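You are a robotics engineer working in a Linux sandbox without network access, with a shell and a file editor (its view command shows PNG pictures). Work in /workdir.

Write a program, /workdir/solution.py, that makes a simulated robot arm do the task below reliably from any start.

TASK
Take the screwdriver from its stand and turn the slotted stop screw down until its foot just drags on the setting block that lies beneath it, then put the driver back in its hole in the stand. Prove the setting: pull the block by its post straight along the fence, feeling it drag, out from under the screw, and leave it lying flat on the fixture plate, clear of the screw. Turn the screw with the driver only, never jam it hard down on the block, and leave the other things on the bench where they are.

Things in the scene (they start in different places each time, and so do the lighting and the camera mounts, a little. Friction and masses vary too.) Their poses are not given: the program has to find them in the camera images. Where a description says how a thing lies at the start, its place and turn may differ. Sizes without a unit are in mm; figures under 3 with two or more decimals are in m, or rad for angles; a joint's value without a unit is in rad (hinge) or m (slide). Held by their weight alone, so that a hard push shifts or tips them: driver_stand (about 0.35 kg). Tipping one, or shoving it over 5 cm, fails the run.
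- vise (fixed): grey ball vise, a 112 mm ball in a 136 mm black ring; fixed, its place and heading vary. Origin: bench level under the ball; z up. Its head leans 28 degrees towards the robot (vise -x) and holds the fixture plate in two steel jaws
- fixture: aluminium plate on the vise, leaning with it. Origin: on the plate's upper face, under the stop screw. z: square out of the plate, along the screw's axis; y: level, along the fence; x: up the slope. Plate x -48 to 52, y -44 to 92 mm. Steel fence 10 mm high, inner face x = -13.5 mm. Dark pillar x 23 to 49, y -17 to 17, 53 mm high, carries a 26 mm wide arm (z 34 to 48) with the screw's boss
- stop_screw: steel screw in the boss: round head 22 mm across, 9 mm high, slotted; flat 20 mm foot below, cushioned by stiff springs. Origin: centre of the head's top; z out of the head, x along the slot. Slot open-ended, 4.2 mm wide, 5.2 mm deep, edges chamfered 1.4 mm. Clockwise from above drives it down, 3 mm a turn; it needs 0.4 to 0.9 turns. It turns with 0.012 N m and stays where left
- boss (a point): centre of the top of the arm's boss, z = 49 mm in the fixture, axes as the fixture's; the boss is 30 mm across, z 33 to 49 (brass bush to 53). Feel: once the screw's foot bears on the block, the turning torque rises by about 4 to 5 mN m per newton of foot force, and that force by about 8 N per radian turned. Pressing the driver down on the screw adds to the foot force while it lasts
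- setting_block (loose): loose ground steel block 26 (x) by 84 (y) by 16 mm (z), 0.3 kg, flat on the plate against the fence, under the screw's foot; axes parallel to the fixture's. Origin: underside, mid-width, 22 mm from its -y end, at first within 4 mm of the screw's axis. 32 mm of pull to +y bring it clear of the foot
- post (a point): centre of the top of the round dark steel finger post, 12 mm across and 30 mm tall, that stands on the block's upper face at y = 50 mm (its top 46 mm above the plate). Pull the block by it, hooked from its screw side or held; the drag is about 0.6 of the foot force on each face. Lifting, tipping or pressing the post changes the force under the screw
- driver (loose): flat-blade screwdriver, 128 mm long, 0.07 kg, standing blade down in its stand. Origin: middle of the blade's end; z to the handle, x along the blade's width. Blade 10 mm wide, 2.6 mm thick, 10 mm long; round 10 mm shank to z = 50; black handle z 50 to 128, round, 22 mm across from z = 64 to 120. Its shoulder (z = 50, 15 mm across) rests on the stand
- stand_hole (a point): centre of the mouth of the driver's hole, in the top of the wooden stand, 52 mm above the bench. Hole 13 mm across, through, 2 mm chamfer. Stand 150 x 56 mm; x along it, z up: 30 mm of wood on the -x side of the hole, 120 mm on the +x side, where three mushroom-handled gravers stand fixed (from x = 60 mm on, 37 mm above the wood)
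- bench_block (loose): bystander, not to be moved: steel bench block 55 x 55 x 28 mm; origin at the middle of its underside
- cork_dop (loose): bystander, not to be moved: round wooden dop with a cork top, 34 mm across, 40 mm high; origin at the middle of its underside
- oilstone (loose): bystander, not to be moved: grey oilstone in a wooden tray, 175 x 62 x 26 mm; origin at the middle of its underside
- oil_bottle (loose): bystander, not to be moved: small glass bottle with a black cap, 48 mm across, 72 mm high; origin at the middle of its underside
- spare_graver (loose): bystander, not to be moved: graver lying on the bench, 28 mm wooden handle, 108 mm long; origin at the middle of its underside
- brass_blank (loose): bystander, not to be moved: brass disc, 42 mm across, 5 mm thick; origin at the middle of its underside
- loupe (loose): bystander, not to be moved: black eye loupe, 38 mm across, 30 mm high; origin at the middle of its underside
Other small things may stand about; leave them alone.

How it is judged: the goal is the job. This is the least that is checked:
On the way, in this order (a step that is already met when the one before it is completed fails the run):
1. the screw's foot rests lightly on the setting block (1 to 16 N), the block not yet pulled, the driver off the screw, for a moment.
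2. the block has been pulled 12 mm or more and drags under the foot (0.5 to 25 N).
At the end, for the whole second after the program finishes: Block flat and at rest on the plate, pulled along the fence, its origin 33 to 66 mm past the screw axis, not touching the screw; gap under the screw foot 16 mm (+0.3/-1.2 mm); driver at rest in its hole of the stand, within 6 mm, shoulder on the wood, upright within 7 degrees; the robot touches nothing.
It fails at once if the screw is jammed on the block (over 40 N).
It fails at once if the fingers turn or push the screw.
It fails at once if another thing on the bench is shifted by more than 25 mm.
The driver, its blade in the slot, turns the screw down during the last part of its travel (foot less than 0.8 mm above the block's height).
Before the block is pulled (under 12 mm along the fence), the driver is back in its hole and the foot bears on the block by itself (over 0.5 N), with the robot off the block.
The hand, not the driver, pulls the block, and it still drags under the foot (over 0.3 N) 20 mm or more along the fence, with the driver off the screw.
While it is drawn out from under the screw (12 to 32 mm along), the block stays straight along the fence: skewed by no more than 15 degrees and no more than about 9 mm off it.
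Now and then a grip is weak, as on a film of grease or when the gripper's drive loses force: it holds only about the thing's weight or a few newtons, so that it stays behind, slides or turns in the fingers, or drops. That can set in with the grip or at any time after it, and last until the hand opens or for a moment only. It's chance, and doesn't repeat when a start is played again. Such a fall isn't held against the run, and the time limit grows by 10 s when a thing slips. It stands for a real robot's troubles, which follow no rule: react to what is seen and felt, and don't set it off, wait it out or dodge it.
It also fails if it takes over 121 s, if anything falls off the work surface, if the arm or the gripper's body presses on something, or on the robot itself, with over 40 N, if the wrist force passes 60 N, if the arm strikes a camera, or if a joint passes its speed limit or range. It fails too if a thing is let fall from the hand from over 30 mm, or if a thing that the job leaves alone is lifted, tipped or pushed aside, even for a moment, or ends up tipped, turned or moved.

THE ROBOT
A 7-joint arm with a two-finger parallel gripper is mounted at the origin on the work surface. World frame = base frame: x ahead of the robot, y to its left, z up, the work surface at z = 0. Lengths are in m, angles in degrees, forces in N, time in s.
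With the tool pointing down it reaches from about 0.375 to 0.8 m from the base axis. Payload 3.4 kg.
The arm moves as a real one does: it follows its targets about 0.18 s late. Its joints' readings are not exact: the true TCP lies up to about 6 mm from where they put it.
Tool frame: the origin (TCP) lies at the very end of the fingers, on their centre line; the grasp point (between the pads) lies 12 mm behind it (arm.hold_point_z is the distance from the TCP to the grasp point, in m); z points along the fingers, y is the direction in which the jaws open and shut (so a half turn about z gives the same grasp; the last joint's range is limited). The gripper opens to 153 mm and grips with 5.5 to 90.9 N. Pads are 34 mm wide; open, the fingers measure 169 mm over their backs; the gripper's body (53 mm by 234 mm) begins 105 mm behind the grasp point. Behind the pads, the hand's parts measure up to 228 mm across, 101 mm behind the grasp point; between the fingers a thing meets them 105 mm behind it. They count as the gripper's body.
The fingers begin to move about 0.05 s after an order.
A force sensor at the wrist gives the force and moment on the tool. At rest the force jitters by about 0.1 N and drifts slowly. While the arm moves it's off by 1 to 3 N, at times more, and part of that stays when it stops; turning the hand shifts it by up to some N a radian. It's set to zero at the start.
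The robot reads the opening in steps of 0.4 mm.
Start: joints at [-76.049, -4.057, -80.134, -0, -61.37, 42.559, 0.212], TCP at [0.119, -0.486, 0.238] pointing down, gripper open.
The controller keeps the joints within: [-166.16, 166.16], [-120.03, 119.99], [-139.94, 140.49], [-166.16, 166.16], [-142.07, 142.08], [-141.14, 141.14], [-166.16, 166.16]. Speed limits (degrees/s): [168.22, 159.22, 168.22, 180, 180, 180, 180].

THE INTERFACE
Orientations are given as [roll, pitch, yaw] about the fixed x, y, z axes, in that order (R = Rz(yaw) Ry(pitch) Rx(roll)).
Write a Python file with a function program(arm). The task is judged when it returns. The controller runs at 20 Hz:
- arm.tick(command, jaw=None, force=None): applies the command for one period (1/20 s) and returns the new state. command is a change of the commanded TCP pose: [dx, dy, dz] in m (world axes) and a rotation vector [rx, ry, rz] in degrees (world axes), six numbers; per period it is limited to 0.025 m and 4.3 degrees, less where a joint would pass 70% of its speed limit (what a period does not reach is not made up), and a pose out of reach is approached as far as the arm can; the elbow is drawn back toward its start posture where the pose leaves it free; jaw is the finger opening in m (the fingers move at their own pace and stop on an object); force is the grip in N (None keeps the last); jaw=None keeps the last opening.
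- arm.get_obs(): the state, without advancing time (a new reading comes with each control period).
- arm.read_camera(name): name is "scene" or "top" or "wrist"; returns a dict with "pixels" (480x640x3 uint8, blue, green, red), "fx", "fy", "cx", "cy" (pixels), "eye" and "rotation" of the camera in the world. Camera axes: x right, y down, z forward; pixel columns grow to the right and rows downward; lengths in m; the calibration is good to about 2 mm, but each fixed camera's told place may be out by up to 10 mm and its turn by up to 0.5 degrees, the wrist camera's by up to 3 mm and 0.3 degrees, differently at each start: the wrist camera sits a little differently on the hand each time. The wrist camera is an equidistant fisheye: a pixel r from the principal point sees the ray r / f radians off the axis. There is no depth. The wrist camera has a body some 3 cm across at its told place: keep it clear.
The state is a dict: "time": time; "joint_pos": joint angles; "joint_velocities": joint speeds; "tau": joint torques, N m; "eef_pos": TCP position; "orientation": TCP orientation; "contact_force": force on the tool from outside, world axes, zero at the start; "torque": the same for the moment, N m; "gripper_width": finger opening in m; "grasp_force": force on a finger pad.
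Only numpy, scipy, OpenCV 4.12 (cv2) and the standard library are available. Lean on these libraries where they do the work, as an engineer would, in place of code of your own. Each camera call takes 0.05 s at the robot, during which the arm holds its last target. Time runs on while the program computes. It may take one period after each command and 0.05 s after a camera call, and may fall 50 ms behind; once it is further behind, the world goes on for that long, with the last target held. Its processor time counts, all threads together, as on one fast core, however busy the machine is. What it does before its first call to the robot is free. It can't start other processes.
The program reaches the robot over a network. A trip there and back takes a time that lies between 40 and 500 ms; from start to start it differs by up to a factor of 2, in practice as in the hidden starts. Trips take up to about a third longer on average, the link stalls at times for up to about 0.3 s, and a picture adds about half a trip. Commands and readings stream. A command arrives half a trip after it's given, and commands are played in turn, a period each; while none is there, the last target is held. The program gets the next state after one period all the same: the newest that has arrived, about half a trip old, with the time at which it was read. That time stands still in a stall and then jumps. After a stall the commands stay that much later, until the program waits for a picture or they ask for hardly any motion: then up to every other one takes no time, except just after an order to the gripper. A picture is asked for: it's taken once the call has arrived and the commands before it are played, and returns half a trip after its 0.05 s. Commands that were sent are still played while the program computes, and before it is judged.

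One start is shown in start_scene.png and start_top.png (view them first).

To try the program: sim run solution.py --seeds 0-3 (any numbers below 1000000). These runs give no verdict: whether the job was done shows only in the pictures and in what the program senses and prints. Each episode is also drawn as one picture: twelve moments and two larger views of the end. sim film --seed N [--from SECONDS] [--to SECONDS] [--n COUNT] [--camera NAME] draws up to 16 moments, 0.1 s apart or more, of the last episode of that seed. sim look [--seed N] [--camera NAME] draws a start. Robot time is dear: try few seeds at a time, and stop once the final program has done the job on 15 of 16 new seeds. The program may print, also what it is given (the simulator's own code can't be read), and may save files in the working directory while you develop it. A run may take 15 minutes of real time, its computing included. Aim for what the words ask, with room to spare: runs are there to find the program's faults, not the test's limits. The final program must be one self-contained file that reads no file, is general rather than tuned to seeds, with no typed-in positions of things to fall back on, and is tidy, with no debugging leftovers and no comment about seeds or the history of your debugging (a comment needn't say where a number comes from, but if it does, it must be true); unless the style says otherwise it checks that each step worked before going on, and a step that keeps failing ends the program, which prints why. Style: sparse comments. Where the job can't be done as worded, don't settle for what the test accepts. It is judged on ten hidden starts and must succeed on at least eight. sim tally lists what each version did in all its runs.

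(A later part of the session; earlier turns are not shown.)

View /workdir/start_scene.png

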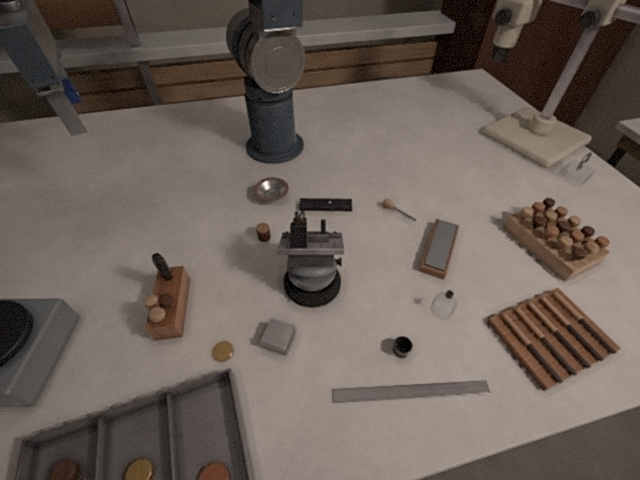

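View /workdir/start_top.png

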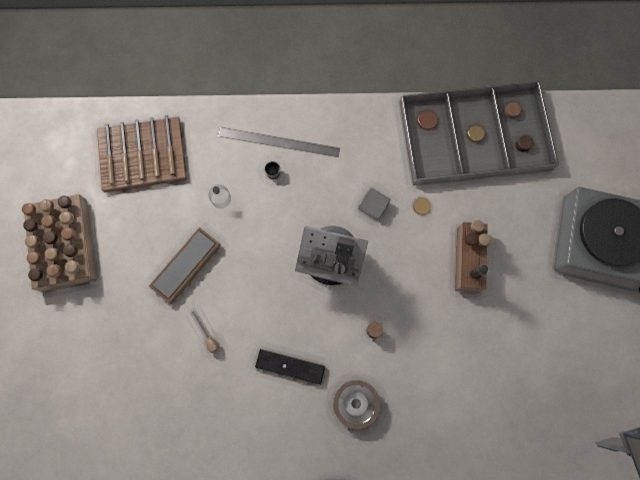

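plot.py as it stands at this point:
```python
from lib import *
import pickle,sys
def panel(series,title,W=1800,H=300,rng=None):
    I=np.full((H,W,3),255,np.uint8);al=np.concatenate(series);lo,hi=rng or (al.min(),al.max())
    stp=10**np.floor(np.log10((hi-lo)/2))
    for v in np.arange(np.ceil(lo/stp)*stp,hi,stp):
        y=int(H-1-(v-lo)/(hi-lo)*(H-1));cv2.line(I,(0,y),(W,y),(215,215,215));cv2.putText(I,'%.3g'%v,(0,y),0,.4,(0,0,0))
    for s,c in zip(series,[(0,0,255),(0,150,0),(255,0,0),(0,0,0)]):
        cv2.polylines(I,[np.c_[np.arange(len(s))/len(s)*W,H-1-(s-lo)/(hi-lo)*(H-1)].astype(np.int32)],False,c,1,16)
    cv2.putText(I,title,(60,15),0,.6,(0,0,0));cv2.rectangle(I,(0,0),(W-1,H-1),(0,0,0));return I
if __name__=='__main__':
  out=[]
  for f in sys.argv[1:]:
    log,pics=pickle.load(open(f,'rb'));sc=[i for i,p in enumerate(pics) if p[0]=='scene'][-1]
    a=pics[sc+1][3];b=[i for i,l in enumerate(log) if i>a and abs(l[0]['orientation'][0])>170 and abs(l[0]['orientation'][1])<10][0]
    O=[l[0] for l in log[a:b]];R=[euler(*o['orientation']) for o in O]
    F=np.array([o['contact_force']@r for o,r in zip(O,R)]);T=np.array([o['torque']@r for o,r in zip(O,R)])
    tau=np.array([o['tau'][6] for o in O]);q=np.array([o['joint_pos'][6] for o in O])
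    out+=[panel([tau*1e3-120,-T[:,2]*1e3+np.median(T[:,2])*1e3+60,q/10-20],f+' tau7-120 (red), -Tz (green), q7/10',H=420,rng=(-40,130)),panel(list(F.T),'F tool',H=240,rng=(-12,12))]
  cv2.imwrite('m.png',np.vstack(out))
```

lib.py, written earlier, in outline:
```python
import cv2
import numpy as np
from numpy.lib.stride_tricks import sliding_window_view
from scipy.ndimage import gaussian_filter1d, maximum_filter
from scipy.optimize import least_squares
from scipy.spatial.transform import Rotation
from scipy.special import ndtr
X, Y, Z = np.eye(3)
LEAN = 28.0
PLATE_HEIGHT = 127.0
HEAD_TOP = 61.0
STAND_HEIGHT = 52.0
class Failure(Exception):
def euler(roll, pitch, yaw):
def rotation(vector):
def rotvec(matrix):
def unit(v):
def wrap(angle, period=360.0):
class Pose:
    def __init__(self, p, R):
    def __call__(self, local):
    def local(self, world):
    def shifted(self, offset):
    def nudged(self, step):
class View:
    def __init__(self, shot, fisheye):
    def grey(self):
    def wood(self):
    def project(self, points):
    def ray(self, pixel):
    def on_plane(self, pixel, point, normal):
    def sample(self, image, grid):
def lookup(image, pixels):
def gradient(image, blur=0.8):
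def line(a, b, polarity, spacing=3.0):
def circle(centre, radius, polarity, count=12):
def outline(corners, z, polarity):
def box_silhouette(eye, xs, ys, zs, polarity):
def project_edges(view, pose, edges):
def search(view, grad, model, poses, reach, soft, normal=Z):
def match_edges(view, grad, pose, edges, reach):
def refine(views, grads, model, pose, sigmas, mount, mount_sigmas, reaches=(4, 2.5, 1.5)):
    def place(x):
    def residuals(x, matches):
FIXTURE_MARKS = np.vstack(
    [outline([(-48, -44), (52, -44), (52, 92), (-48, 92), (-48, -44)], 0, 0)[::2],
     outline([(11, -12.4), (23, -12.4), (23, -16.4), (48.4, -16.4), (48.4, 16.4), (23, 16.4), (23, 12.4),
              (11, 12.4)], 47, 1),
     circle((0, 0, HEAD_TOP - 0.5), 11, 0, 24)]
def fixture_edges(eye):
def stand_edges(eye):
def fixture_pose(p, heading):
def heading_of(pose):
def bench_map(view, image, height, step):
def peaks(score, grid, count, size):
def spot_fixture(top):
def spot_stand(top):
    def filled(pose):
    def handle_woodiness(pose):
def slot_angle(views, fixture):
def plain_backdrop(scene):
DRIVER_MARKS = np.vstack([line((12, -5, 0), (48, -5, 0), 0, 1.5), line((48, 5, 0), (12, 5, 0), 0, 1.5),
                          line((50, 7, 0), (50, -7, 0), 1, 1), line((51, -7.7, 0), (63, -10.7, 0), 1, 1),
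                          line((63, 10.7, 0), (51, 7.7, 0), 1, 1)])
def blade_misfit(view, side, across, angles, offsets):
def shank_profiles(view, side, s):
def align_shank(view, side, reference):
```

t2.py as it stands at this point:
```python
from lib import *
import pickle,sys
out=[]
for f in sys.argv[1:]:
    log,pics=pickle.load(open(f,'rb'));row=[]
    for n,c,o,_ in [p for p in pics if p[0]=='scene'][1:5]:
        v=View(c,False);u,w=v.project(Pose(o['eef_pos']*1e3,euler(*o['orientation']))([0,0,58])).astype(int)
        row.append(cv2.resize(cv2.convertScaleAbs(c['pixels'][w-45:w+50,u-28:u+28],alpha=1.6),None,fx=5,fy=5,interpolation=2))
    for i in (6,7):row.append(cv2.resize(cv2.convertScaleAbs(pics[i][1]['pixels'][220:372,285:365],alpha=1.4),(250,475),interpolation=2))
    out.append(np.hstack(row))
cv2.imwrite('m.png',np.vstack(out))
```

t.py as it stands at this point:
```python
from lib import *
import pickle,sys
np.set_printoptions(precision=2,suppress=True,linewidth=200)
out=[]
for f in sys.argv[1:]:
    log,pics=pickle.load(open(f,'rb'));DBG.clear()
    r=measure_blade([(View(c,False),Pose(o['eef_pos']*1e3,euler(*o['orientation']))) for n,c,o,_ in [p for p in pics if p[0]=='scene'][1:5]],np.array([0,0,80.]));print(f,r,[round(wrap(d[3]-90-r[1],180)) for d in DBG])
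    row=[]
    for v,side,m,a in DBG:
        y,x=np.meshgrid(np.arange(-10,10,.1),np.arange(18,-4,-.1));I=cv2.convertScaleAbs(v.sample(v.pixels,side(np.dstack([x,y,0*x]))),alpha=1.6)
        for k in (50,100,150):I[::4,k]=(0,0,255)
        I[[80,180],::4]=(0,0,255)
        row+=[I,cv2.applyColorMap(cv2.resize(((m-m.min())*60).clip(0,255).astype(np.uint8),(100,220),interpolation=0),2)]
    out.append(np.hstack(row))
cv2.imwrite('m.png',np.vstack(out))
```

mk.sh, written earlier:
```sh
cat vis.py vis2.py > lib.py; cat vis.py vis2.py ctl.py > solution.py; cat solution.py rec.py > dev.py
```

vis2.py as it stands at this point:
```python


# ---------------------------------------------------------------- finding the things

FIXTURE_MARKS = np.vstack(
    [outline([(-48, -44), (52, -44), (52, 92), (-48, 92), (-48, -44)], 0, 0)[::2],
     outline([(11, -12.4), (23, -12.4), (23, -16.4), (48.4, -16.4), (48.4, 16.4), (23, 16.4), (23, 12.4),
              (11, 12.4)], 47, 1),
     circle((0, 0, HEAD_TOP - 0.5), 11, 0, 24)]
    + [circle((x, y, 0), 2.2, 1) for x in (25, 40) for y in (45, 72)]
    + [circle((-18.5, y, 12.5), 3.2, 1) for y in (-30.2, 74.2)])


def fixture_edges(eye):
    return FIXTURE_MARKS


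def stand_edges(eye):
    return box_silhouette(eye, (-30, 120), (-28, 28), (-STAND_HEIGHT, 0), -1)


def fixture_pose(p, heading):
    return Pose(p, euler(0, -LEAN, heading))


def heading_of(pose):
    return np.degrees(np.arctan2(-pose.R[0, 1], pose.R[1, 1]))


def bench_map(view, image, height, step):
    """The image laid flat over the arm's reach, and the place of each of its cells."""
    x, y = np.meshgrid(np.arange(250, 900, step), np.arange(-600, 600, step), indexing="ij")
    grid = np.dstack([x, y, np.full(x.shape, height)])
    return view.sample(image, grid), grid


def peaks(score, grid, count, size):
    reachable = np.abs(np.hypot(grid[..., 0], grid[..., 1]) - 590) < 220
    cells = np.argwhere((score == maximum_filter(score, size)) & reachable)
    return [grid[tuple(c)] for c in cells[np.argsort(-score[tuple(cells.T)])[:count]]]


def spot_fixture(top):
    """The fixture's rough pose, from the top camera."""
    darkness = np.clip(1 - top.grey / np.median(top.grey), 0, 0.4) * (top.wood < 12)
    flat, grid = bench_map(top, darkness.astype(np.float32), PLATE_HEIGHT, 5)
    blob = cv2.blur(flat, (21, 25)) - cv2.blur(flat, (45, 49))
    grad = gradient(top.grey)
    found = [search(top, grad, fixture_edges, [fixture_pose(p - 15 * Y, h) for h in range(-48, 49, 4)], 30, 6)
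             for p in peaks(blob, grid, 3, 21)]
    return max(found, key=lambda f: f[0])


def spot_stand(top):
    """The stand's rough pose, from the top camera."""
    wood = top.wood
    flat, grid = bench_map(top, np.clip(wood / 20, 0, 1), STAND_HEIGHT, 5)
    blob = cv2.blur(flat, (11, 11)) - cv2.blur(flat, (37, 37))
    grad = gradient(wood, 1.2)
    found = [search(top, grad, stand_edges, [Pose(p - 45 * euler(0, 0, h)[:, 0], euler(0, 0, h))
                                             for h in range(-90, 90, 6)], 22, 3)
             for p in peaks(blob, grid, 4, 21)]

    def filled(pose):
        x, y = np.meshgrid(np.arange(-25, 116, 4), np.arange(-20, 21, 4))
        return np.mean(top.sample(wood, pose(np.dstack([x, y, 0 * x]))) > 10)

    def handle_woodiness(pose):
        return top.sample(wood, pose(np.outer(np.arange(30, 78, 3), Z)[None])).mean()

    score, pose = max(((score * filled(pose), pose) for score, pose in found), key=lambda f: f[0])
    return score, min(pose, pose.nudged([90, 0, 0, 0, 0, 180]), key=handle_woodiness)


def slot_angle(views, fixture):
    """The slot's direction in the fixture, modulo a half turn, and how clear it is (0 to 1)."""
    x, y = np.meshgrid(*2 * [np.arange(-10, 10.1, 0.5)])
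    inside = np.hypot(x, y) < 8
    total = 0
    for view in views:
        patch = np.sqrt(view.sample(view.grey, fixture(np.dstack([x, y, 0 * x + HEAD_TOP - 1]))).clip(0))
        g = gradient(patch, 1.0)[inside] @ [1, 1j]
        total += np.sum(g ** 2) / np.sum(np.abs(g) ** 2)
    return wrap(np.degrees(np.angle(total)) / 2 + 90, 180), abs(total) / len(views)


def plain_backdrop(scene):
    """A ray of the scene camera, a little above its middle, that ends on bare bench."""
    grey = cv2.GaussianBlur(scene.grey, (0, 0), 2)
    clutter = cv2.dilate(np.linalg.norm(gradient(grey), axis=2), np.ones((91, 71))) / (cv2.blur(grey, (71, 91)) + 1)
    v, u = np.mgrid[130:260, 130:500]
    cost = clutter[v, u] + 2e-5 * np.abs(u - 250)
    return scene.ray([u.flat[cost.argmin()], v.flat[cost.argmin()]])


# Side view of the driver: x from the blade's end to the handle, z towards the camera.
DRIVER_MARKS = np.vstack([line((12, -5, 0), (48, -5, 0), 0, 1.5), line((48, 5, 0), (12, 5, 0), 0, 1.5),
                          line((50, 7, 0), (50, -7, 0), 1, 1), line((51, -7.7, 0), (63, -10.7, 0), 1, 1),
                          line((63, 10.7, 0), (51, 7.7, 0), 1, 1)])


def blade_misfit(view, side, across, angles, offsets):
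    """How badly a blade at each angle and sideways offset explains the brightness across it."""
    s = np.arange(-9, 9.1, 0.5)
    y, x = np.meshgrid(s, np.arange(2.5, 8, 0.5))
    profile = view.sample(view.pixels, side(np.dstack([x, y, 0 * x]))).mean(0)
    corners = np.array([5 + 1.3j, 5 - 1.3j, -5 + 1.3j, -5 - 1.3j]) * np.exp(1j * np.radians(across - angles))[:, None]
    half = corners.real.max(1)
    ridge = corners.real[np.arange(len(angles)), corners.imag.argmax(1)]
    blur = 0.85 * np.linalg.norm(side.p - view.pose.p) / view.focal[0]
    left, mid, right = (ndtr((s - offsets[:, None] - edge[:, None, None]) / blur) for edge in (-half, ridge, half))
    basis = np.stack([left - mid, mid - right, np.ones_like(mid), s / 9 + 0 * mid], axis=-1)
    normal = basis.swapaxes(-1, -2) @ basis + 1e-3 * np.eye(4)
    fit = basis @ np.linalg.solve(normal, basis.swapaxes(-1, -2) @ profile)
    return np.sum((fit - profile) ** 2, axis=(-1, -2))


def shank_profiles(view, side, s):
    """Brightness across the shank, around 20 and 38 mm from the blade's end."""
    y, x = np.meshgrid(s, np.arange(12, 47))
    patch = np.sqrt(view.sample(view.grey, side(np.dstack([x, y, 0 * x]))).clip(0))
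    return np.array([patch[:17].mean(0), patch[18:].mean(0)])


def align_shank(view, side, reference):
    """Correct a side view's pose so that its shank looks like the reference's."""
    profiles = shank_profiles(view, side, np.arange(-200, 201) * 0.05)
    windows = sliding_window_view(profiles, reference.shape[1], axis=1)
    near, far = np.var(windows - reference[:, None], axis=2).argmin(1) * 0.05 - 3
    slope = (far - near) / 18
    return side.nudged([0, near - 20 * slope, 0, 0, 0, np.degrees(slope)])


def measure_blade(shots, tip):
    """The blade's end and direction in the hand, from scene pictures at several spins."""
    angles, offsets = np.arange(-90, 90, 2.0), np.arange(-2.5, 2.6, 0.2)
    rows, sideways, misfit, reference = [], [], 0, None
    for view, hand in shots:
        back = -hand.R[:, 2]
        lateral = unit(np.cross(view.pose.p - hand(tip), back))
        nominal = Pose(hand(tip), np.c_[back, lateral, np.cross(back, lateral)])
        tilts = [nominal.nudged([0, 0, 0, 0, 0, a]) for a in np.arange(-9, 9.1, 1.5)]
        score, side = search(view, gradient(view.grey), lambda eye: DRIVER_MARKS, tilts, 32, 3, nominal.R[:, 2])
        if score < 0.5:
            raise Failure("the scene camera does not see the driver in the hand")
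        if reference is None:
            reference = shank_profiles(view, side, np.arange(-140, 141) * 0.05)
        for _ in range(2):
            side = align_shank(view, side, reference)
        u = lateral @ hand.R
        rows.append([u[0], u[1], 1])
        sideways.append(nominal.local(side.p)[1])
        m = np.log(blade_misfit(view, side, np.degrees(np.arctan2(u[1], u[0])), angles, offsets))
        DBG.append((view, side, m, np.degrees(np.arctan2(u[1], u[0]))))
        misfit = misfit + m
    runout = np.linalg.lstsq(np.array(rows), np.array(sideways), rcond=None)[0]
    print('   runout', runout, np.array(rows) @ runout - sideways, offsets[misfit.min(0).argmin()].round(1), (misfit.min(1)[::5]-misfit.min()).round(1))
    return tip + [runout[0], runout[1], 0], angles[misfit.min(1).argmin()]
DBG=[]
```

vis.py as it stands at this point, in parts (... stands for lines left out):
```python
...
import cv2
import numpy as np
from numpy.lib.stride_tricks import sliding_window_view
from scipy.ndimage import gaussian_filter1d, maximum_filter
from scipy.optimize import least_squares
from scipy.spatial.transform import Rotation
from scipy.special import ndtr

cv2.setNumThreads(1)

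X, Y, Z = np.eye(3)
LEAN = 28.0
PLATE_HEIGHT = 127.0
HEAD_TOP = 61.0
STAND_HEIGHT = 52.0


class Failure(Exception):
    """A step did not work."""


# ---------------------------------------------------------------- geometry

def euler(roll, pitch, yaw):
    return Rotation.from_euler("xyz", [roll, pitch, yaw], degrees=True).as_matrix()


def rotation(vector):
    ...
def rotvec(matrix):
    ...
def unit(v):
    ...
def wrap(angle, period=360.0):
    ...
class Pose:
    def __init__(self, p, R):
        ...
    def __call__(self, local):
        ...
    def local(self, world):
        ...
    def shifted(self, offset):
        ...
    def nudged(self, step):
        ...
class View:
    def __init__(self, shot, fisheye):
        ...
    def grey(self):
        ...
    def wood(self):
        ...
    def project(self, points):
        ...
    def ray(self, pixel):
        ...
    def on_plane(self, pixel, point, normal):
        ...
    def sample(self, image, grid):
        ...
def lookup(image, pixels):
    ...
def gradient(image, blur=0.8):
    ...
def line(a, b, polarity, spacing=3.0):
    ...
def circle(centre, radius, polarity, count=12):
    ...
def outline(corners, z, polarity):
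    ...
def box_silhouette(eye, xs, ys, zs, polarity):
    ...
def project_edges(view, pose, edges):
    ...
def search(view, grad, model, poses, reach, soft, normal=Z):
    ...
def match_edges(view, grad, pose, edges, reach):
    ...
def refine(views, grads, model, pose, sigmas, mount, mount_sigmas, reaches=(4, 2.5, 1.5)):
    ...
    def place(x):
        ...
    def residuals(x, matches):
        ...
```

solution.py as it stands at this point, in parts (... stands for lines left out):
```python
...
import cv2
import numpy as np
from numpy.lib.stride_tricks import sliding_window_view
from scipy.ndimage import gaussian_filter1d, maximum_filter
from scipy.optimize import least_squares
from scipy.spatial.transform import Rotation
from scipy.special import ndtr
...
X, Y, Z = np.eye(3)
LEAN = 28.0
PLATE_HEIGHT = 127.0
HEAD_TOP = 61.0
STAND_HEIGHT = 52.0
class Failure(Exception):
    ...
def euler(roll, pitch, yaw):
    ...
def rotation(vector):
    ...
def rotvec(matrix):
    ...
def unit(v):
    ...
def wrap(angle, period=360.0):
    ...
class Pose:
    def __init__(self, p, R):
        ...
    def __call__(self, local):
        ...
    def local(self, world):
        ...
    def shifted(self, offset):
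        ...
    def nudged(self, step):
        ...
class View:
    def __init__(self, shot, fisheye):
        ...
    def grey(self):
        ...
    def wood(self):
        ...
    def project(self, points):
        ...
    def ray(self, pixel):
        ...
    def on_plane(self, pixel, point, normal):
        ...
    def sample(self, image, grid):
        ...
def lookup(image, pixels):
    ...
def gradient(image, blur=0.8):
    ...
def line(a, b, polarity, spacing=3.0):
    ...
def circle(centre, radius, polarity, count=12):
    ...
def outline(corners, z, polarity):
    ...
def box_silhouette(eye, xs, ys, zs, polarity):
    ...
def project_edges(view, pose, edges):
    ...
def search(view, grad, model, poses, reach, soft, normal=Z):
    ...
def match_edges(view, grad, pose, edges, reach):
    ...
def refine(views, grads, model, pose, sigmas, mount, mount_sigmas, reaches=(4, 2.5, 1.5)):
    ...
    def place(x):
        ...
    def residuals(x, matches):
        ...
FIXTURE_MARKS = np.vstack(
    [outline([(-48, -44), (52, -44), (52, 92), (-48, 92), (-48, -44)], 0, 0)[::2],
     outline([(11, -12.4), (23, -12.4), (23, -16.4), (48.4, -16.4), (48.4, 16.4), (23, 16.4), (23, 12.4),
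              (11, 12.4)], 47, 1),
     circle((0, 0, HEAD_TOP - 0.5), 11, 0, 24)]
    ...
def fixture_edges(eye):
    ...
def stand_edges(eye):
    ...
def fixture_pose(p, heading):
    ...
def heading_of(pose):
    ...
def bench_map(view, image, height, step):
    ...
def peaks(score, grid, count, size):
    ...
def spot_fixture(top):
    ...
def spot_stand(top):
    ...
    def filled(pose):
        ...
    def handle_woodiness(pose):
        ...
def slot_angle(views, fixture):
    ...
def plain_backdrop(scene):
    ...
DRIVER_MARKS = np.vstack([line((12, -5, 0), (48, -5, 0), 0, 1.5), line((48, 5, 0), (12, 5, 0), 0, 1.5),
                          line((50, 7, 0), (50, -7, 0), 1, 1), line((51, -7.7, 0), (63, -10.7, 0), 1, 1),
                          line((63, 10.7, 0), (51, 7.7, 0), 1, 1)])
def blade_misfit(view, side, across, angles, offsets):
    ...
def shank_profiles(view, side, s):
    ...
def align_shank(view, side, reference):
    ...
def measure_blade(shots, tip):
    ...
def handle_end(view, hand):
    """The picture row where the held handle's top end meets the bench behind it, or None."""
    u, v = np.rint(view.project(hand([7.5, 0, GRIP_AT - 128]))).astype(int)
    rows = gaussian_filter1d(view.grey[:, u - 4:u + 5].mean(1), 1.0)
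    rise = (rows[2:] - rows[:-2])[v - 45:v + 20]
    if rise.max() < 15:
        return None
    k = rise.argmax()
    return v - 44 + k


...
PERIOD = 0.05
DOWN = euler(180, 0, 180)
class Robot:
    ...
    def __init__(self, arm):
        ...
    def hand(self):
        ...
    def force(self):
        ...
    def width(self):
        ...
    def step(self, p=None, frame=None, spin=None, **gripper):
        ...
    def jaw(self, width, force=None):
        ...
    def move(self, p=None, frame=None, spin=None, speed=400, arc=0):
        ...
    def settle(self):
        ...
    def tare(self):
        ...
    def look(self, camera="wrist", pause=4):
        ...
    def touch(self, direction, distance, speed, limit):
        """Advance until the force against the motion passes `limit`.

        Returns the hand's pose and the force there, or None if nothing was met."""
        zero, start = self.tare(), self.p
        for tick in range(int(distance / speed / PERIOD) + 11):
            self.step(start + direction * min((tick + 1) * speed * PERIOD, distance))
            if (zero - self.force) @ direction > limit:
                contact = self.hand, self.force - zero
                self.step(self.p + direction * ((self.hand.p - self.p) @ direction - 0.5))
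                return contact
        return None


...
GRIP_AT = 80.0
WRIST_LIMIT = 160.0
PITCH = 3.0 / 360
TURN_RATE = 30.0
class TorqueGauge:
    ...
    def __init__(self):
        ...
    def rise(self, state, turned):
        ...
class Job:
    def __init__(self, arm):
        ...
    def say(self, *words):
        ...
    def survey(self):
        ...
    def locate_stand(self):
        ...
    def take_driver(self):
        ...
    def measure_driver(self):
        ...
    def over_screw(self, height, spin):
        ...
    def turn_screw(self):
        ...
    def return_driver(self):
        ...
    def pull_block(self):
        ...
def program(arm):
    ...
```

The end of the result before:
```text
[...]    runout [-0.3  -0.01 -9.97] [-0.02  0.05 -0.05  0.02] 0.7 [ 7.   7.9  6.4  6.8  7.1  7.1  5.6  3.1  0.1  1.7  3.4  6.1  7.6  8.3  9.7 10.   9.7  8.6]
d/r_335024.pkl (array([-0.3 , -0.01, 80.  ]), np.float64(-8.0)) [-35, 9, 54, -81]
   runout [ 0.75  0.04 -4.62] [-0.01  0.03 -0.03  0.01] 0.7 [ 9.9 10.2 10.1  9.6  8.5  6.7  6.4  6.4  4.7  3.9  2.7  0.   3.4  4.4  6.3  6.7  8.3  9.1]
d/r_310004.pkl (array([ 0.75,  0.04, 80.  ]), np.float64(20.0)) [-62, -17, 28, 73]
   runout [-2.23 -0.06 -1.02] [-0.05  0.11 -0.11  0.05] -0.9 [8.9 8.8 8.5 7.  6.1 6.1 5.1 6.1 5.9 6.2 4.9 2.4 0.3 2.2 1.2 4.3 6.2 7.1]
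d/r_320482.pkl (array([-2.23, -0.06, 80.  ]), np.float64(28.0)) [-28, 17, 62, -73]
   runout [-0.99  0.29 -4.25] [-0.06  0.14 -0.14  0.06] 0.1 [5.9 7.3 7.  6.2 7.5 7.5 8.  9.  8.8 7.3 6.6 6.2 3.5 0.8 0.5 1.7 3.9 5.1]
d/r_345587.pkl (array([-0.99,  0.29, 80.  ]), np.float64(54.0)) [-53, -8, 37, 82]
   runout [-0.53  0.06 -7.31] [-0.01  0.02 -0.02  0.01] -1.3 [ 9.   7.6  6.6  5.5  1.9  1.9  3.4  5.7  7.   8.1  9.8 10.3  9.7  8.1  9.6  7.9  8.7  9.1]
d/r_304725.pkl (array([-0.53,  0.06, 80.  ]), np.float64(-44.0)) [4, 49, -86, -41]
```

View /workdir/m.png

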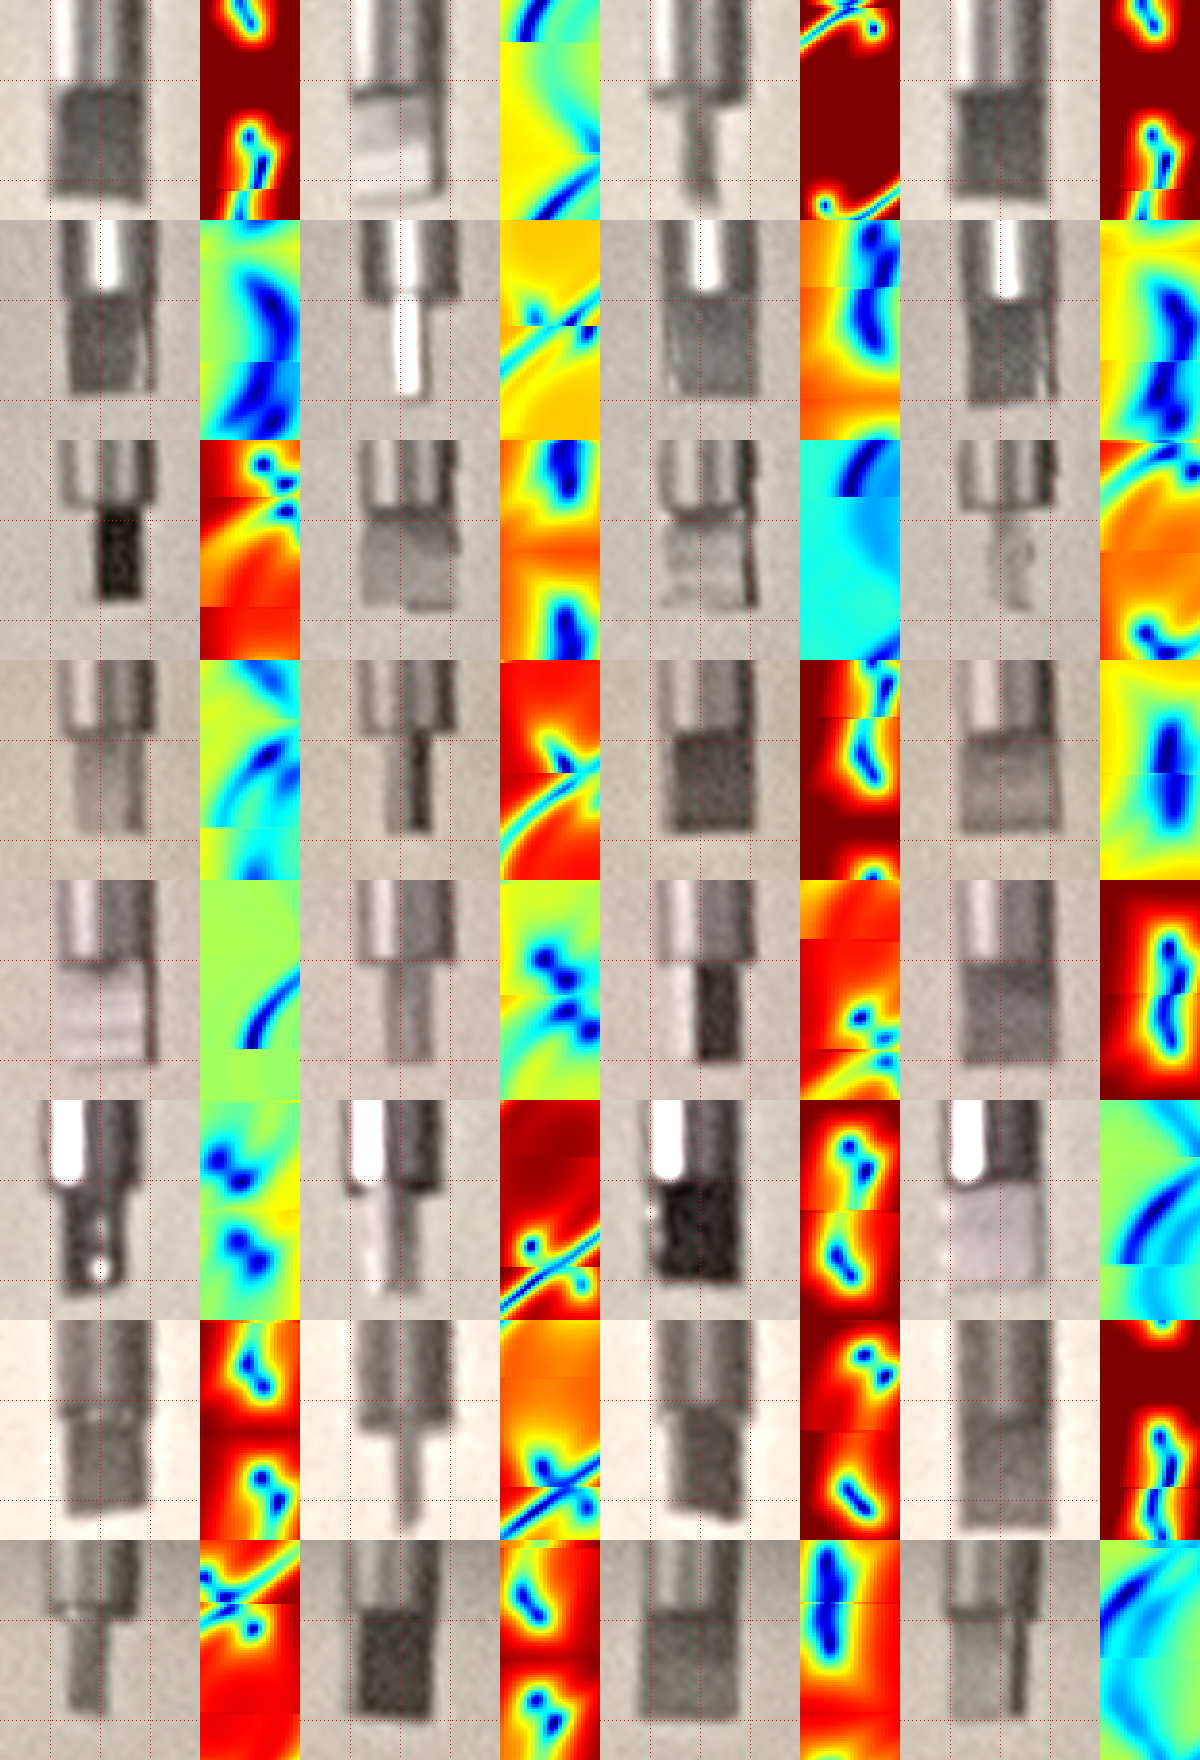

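```bash
cd /workdir; cat > tq.py <<'E'
from plot import *
out=[]
for f in sys.argv[1:]:
    log,pics=pickle.load(open(f,'rb'));O=[l[0] for l in log]
    rows=[];st=0;t=None
    for o in O:
        if o['time']==t: continue
        t=o['time'];v=o['joint_velocities'][6];st=st+1 if 25<v<38 and abs(o['joint_velocities'][:6]).max()<2 else 0
        if st>3: rows.append(o['tau'][6]*1e3)
    r=np.array(rows);r-=np.median(r[:100])
    r=np.r_[np.zeros(260-len(r)),r]
    out.append(panel([r,np.convolve(r,np.ones(12)/12)[:len(r)]],f,W=1300,H=220,rng=(-25,55)))
cv2.imwrite('m.png',np.vstack(out))
E
python3 tq.py d/r_{329977,306635,321409,335024,304725}.pkl; cat > t2.py <<'E'
from lib import *
import pickle,sys
out=[]
for f in sys.argv[1:]:
    log,pics=pickle.load(open(f,'rb'));W=[p[1]['pixels'] for p in pics if p[0]=='wrist']
    out.append(np.hstack([cv2.resize(w[170:370,230:530],None,fx=1.5,fy=1.5,interpolation=2) for w in W[-5:-4]+W[-3:]]))
cv2.imwrite('m2.png',np.vstack(out))
E
python3 t2.py d/r_{329977,306635,321409,335024,304725}.pkl
```

View /workdir/m.png

View /workdir/m2.png

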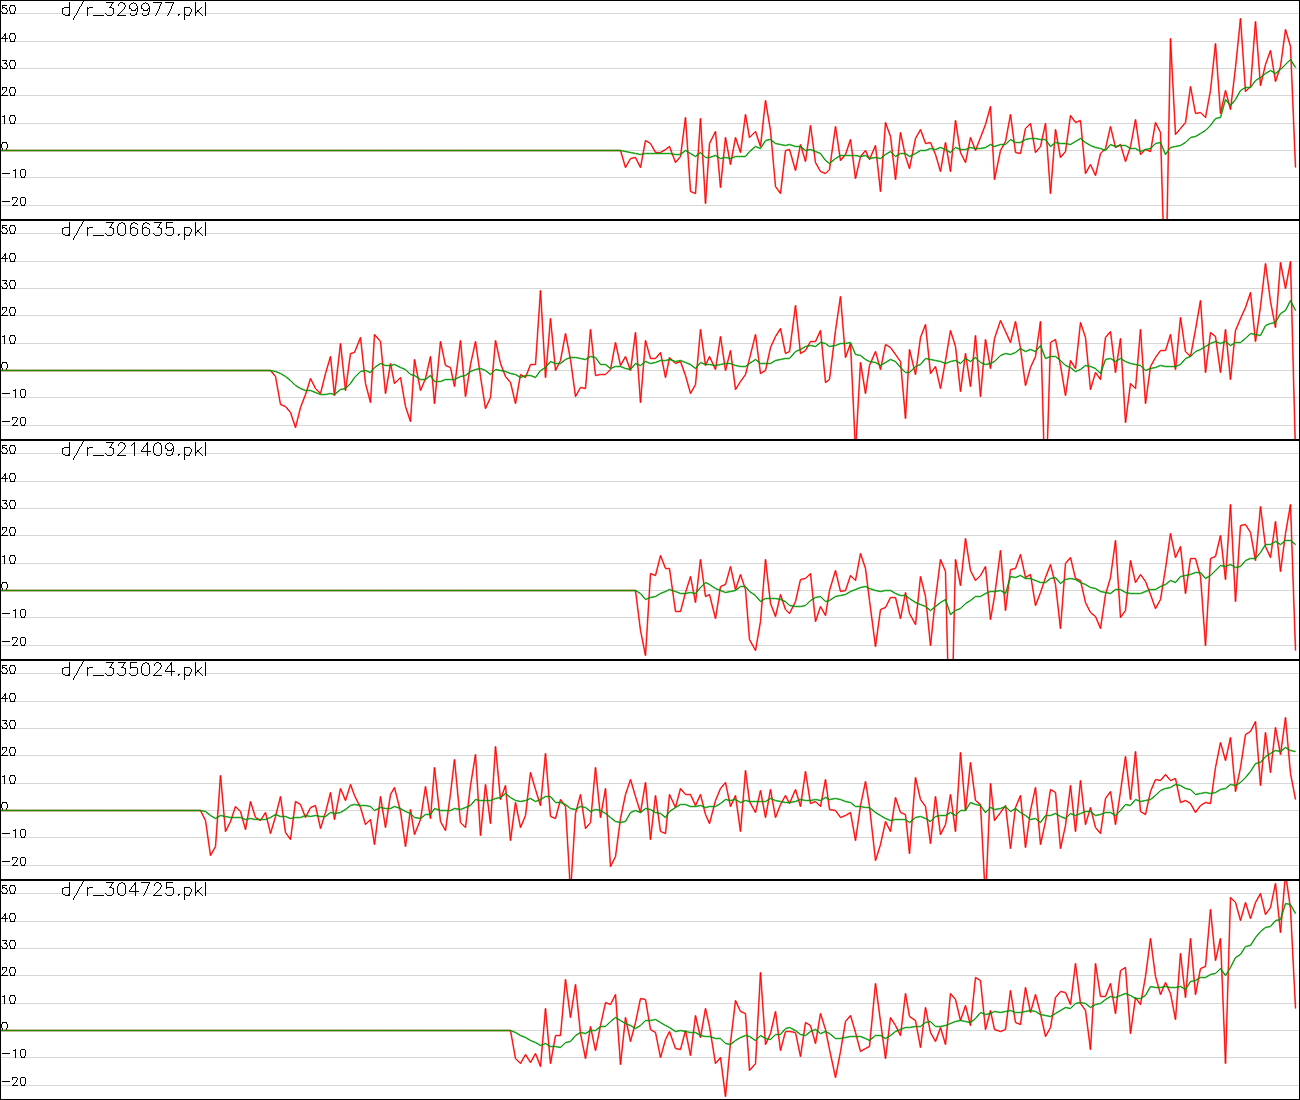

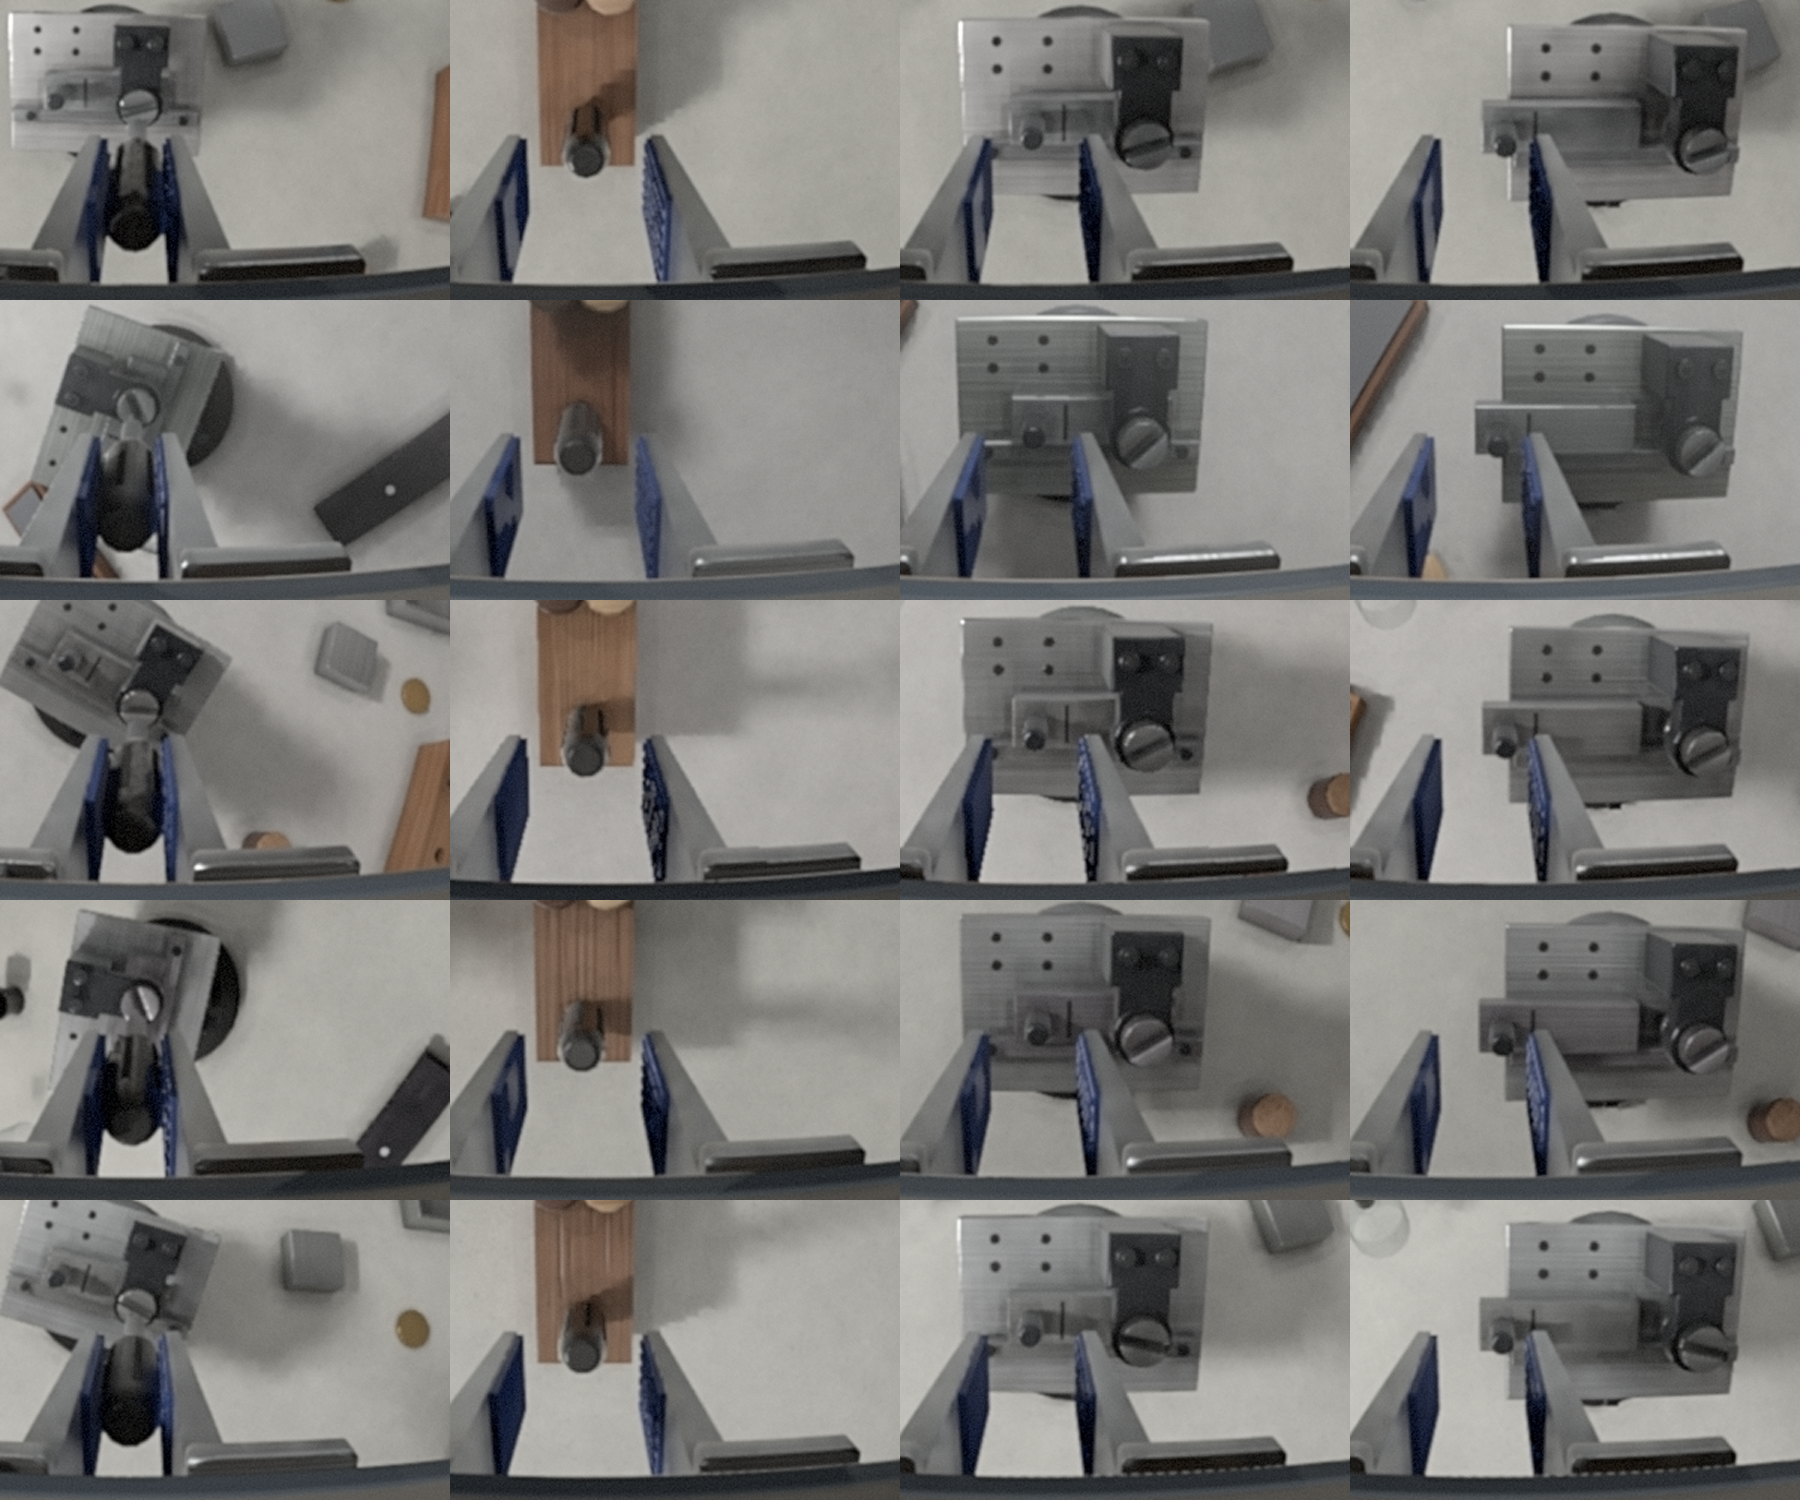

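```bash
cd /workdir; python3 - <<'E'
s=open('vis2.py').read()
s=s.replace("DBG=[]\n","").replace('''        m = np.log(blade_misfit(view, side, np.degrees(np.arctan2(u[1], u[0])), angles, offsets))
        DBG.append((view, side, m, np.degrees(np.arctan2(u[1], u[0]))))
        misfit = misfit + m
''','''        misfit = misfit + np.log(blade_misfit(view, side, np.degrees(np.arctan2(u[1], u[0])), angles, offsets))
''')
a=s.index("    runout = np.linalg.lstsq")
s=s[:a]+'''    fit = np.linalg.lstsq(np.array(rows), np.array(sideways), rcond=None)[0]
    blade = angles[gaussian_filter1d(misfit, 1.5, axis=0, mode="wrap").min(1).argmin()]
    return np.r_[fit[:2, 0], tip[2]], np.r_[fit[:2, 1], 0], blade


def handle_ends(view, hand):
    """Rays, in the hand's axes, to where the held handle's top end may meet the bench behind it."""
    u, v = np.rint(view.project(hand([HANDLE_RIM, 0, GRIP_AT - DRIVER_LENGTH]))).astype(int)
    grey = view.grey
    rows = gaussian_filter1d(grey[:, u - 4:u + 5].mean(1), 1.0)
    rise = np.gradient(rows)
    bench = np.median(grey[:300:4, ::4])
    return [view.ray([u, k]) @ hand.R for k in range(v - 42, v + 20)
            if rise[k] == rise[k - 3:k + 4].max() > 6 and np.median(rows[k - 12:k - 2]) < 0.55 * bench
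            and rows[k + 2:k + 5].min() > 1.5 * np.median(rows[k - 12:k - 2])]


def driver_in_stand(view, stand):
    patch = stand(circle((0, 0, DRIVER_LENGTH - SHOULDER), 4, 0)[None, :, :3])
    dark = np.median(view.sample(view.grey, patch)) / np.median(view.grey[:300:4, ::4])
    return dark < 0.7 and np.median(view.sample(view.wood, patch)) < 10


BLOCK_MARKS = np.vstack([circle((0, POST_Y, 46), 5.5, 1, 16), line((-9, 33.7, 16), (9, 33.7, 16), 1, 1.5),
                         line((9, 35.3, 16), (-9, 35.3, 16), 1, 1.5)])


def block_travel(view, fixture):
    """How far along the fence the block lies, by its post and the line scribed across it."""
    poses = [fixture.shifted(y * fixture.R[:, 1]) for y in range(-8, 72, 4)]
    score, pose = search(view, gradient(view.grey), lambda eye: BLOCK_MARKS, poses, 4, 4, fixture.R[:, 2])
    return fixture.local(pose.p)[1] if score > 0.45 else None
'''
s=s.replace("sideways.append(nominal.local(side.p)[1])","sideways.append(nominal.local(side([[0, 0, 0], [DRIVER_LENGTH, 0, 0]]))[:, 1])")
s=s.replace('"""The blade\'s end and direction in the hand, from scene pictures at several spins."""','"""From scene pictures at several spins: the blade\'s end in the hand, how far the handle\'s top\n    end is off the fingers\' axis, and the blade\'s direction."""')
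s=s.replace("+ 1e-3 * np.eye(4)","+ np.diag([0.03, 0.03, 0, 0])").replace("return np.sum((fit - profile) ** 2, axis=(-1, -2))","return np.sum((profile - fit) * profile, axis=(-1, -2))")
s=s.replace('''            raise Failure("the scene camera does not see the driver in the hand")''','''            return None''')
open('vis2.py','w').write(s)
s=open('vis.py').read()
s=s.replace("STAND_HEIGHT = 52.0\n","STAND_HEIGHT = 52.0\nDRIVER_LENGTH = 128.0\nSHOULDER = 50.0\nHANDLE_RIM = 7.5\nGRIP_AT = 80.0\nPOST_Y = 50.0\n")
s=s.replace('''    """A step did not work."""
''','''    """The job cannot go on."""


class Regrip(Exception):
    """The driver has to go back into the stand and be taken afresh."""
''')
open('vis.py','w').write(s)
E
sh mk.sh; cat > t.py <<'E'
from lib import *
import pickle,sys
np.set_printoptions(precision=2,suppress=True,linewidth=200)
for f in sys.argv[1:]:
    log,pics=pickle.load(open(f,'rb'));H=lambda o:Pose(o['eef_pos']*1e3,euler(*o['orientation']))
    r=measure_blade([(View(c,False),H(o)) for n,c,o,_ in [p for p in pics if p[0]=='scene'][1:5]],np.array([0,0,80.]));print(f,r)
    W=[(View(c,True),H(o),o) for n,c,o,_ in pics if n=='wrist']
    V=[w[0] for w in W[:3]];G=[gradient(v.grey) for v in V];_,F=spot_fixture(View(pics[0][1],False));_,F=search(V[0],G[0],fixture_edges,[F],32,6)
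    F,m,_=refine(V,G,fixture_edges,F,[8,8,8,.6,.6,3],np.zeros(6),[2,2,2,.2,.2,.2],(7,4,2.5,1.5))
    for w in W:w[0].pose=w[0].told.nudged(m)
    v=W[3][0];g=gradient(v.wood,1.);_,S=spot_stand(View(pics[0][1],False));_,S=search(v,g,stand_edges,[S],32,3);S=refine([v],[g],stand_edges,S,[8,8,5,0,0,3],m,np.zeros(6))[0]
    for v,h,o in W:
        if o['gripper_width']<.025:
            e=h.local(v.pose.p);print([round((e+r*(7.5-e[0])/r[0])[2],1) for r in handle_ends(v,h)],end=' ')
    print('\n  in stand',driver_in_stand(W[3][0],S),driver_in_stand(W[-3][0],S),'block',[block_travel(w[0],F) for w in (W[0],W[1],W[2],W[-2],W[-1])],'minforce',min(l[0]['grasp_force'] for l in log[pics[6][3]:] if l[0]['gripper_width']<.0215))
E
python3 t.py d/r_{329977,306635,321409,335024,310004,320482,345587,304725}.pkl | sed 's/np.float64//g'
```

```text
d/r_329977.pkl (array([-0.68, -0.05, 80.  ]), array([ 0.11, -0.04,  0.  ]), (-90.0))
[(-50.6)] [(-48.0)] [(-50.2)] [(-51.0)] [(-49.0)] [(-52.2)] 
  in stand True True block [(1.8772079833514024), (1.850023902007574), (1.9003115955954142), (1.6721913431806459), (43.999999993137855)] minforce 49.98592862393707
d/r_306635.pkl (array([ 0.82,  0.38, 80.  ]), array([ 1.41, -0.16,  0.  ]), (-14.0))
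[(-51.4)] [(-48.3)] [(-50.5)] [(-52.0)] [(-49.7)] [(-52.1)] 
  in stand True True block [(-1.1601456691411998), (-0.9121057437351219), (-0.9408290173209715), (-0.8338453981513754), (44.03559183364556)] minforce 49.98038347810507
d/r_321409.pkl (array([-0.03,  0.03, 80.  ]), array([ 0.67, -0.02,  0.  ]), (-76.0))
[(-51.1)] [(-48.7)] [(-51.9)] [(-52.6)] [(-49.2)] [(-52.2)] 
  in stand True True block [(0.943443155571717), (0.9282718788017585), (31.98101119064506), (0.6692413673661664), (43.96225543884447)] minforce 49.98824807815254
d/r_335024.pkl (array([-0.3 , -0.01, 80.  ]), array([0.21, 0.22, 0.  ]), (-10.0))
[(-49.3)] [(-46.9)] [(-49.3)] [(-49.7)] [(-48.7)] [(-50.0)] 
  in stand True True block [(-1.1394577436779827), (-0.90025810241809), (-0.950402582300458), (-0.833870674399253), (44.03620840570354)] minforce 49.98537135310471
d/r_310004.pkl (array([ 0.75,  0.04, 80.  ]), array([1.04, 0.03, 0.  ]), (18.0))
[(-50.8)] [(-46.9)] [(-50.4)] 
  in stand True True block [(-1.1183457158179686), (-1.222804167269587), (-0.9470778218703381), None, (-1.139966271613698)] minforce 49.98535809572786
d/r_320482.pkl (array([-2.23, -0.06, 80.  ]), array([-0.68, -0.13,  0.  ]), (28.0))
[(-50.8)] [(-30.8)] [(-33.5)] 
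  in stand True True block [(-0.9555426163695354), (-1.2308692857153596), (-1.15597724517563), None, (-1.2445850640346896)] minforce 49.98808282893151
d/r_345587.pkl (array([-0.99,  0.29, 80.  ]), array([-0.21, -0.28,  0.  ]), (54.0))
[(-49.9)] [(-48.5)] [(-49.8)] [(-49.8)] 
  in stand True True block [(-0.20733243142589608), (4.1033444443898524e-11), (0.009351396075173012), (0.28885180922307796), (2.971120069182515e-10)] minforce 49.95714104734361
d/r_304725.pkl (array([-0.53,  0.06, 80.  ]), array([-0.15,  0.25,  0.  ]), (-46.0))
[(-48.8)] [(-46.3)] [(-49.5)] [(-49.3)] [(-46.3)] [(-49.9)] 
  in stand True True block [(1.9135920918303404), (1.838582284112332), (1.8929217680069035), (1.502080616595923), (44.90956585261387)] minforce 12.574481070041656
```

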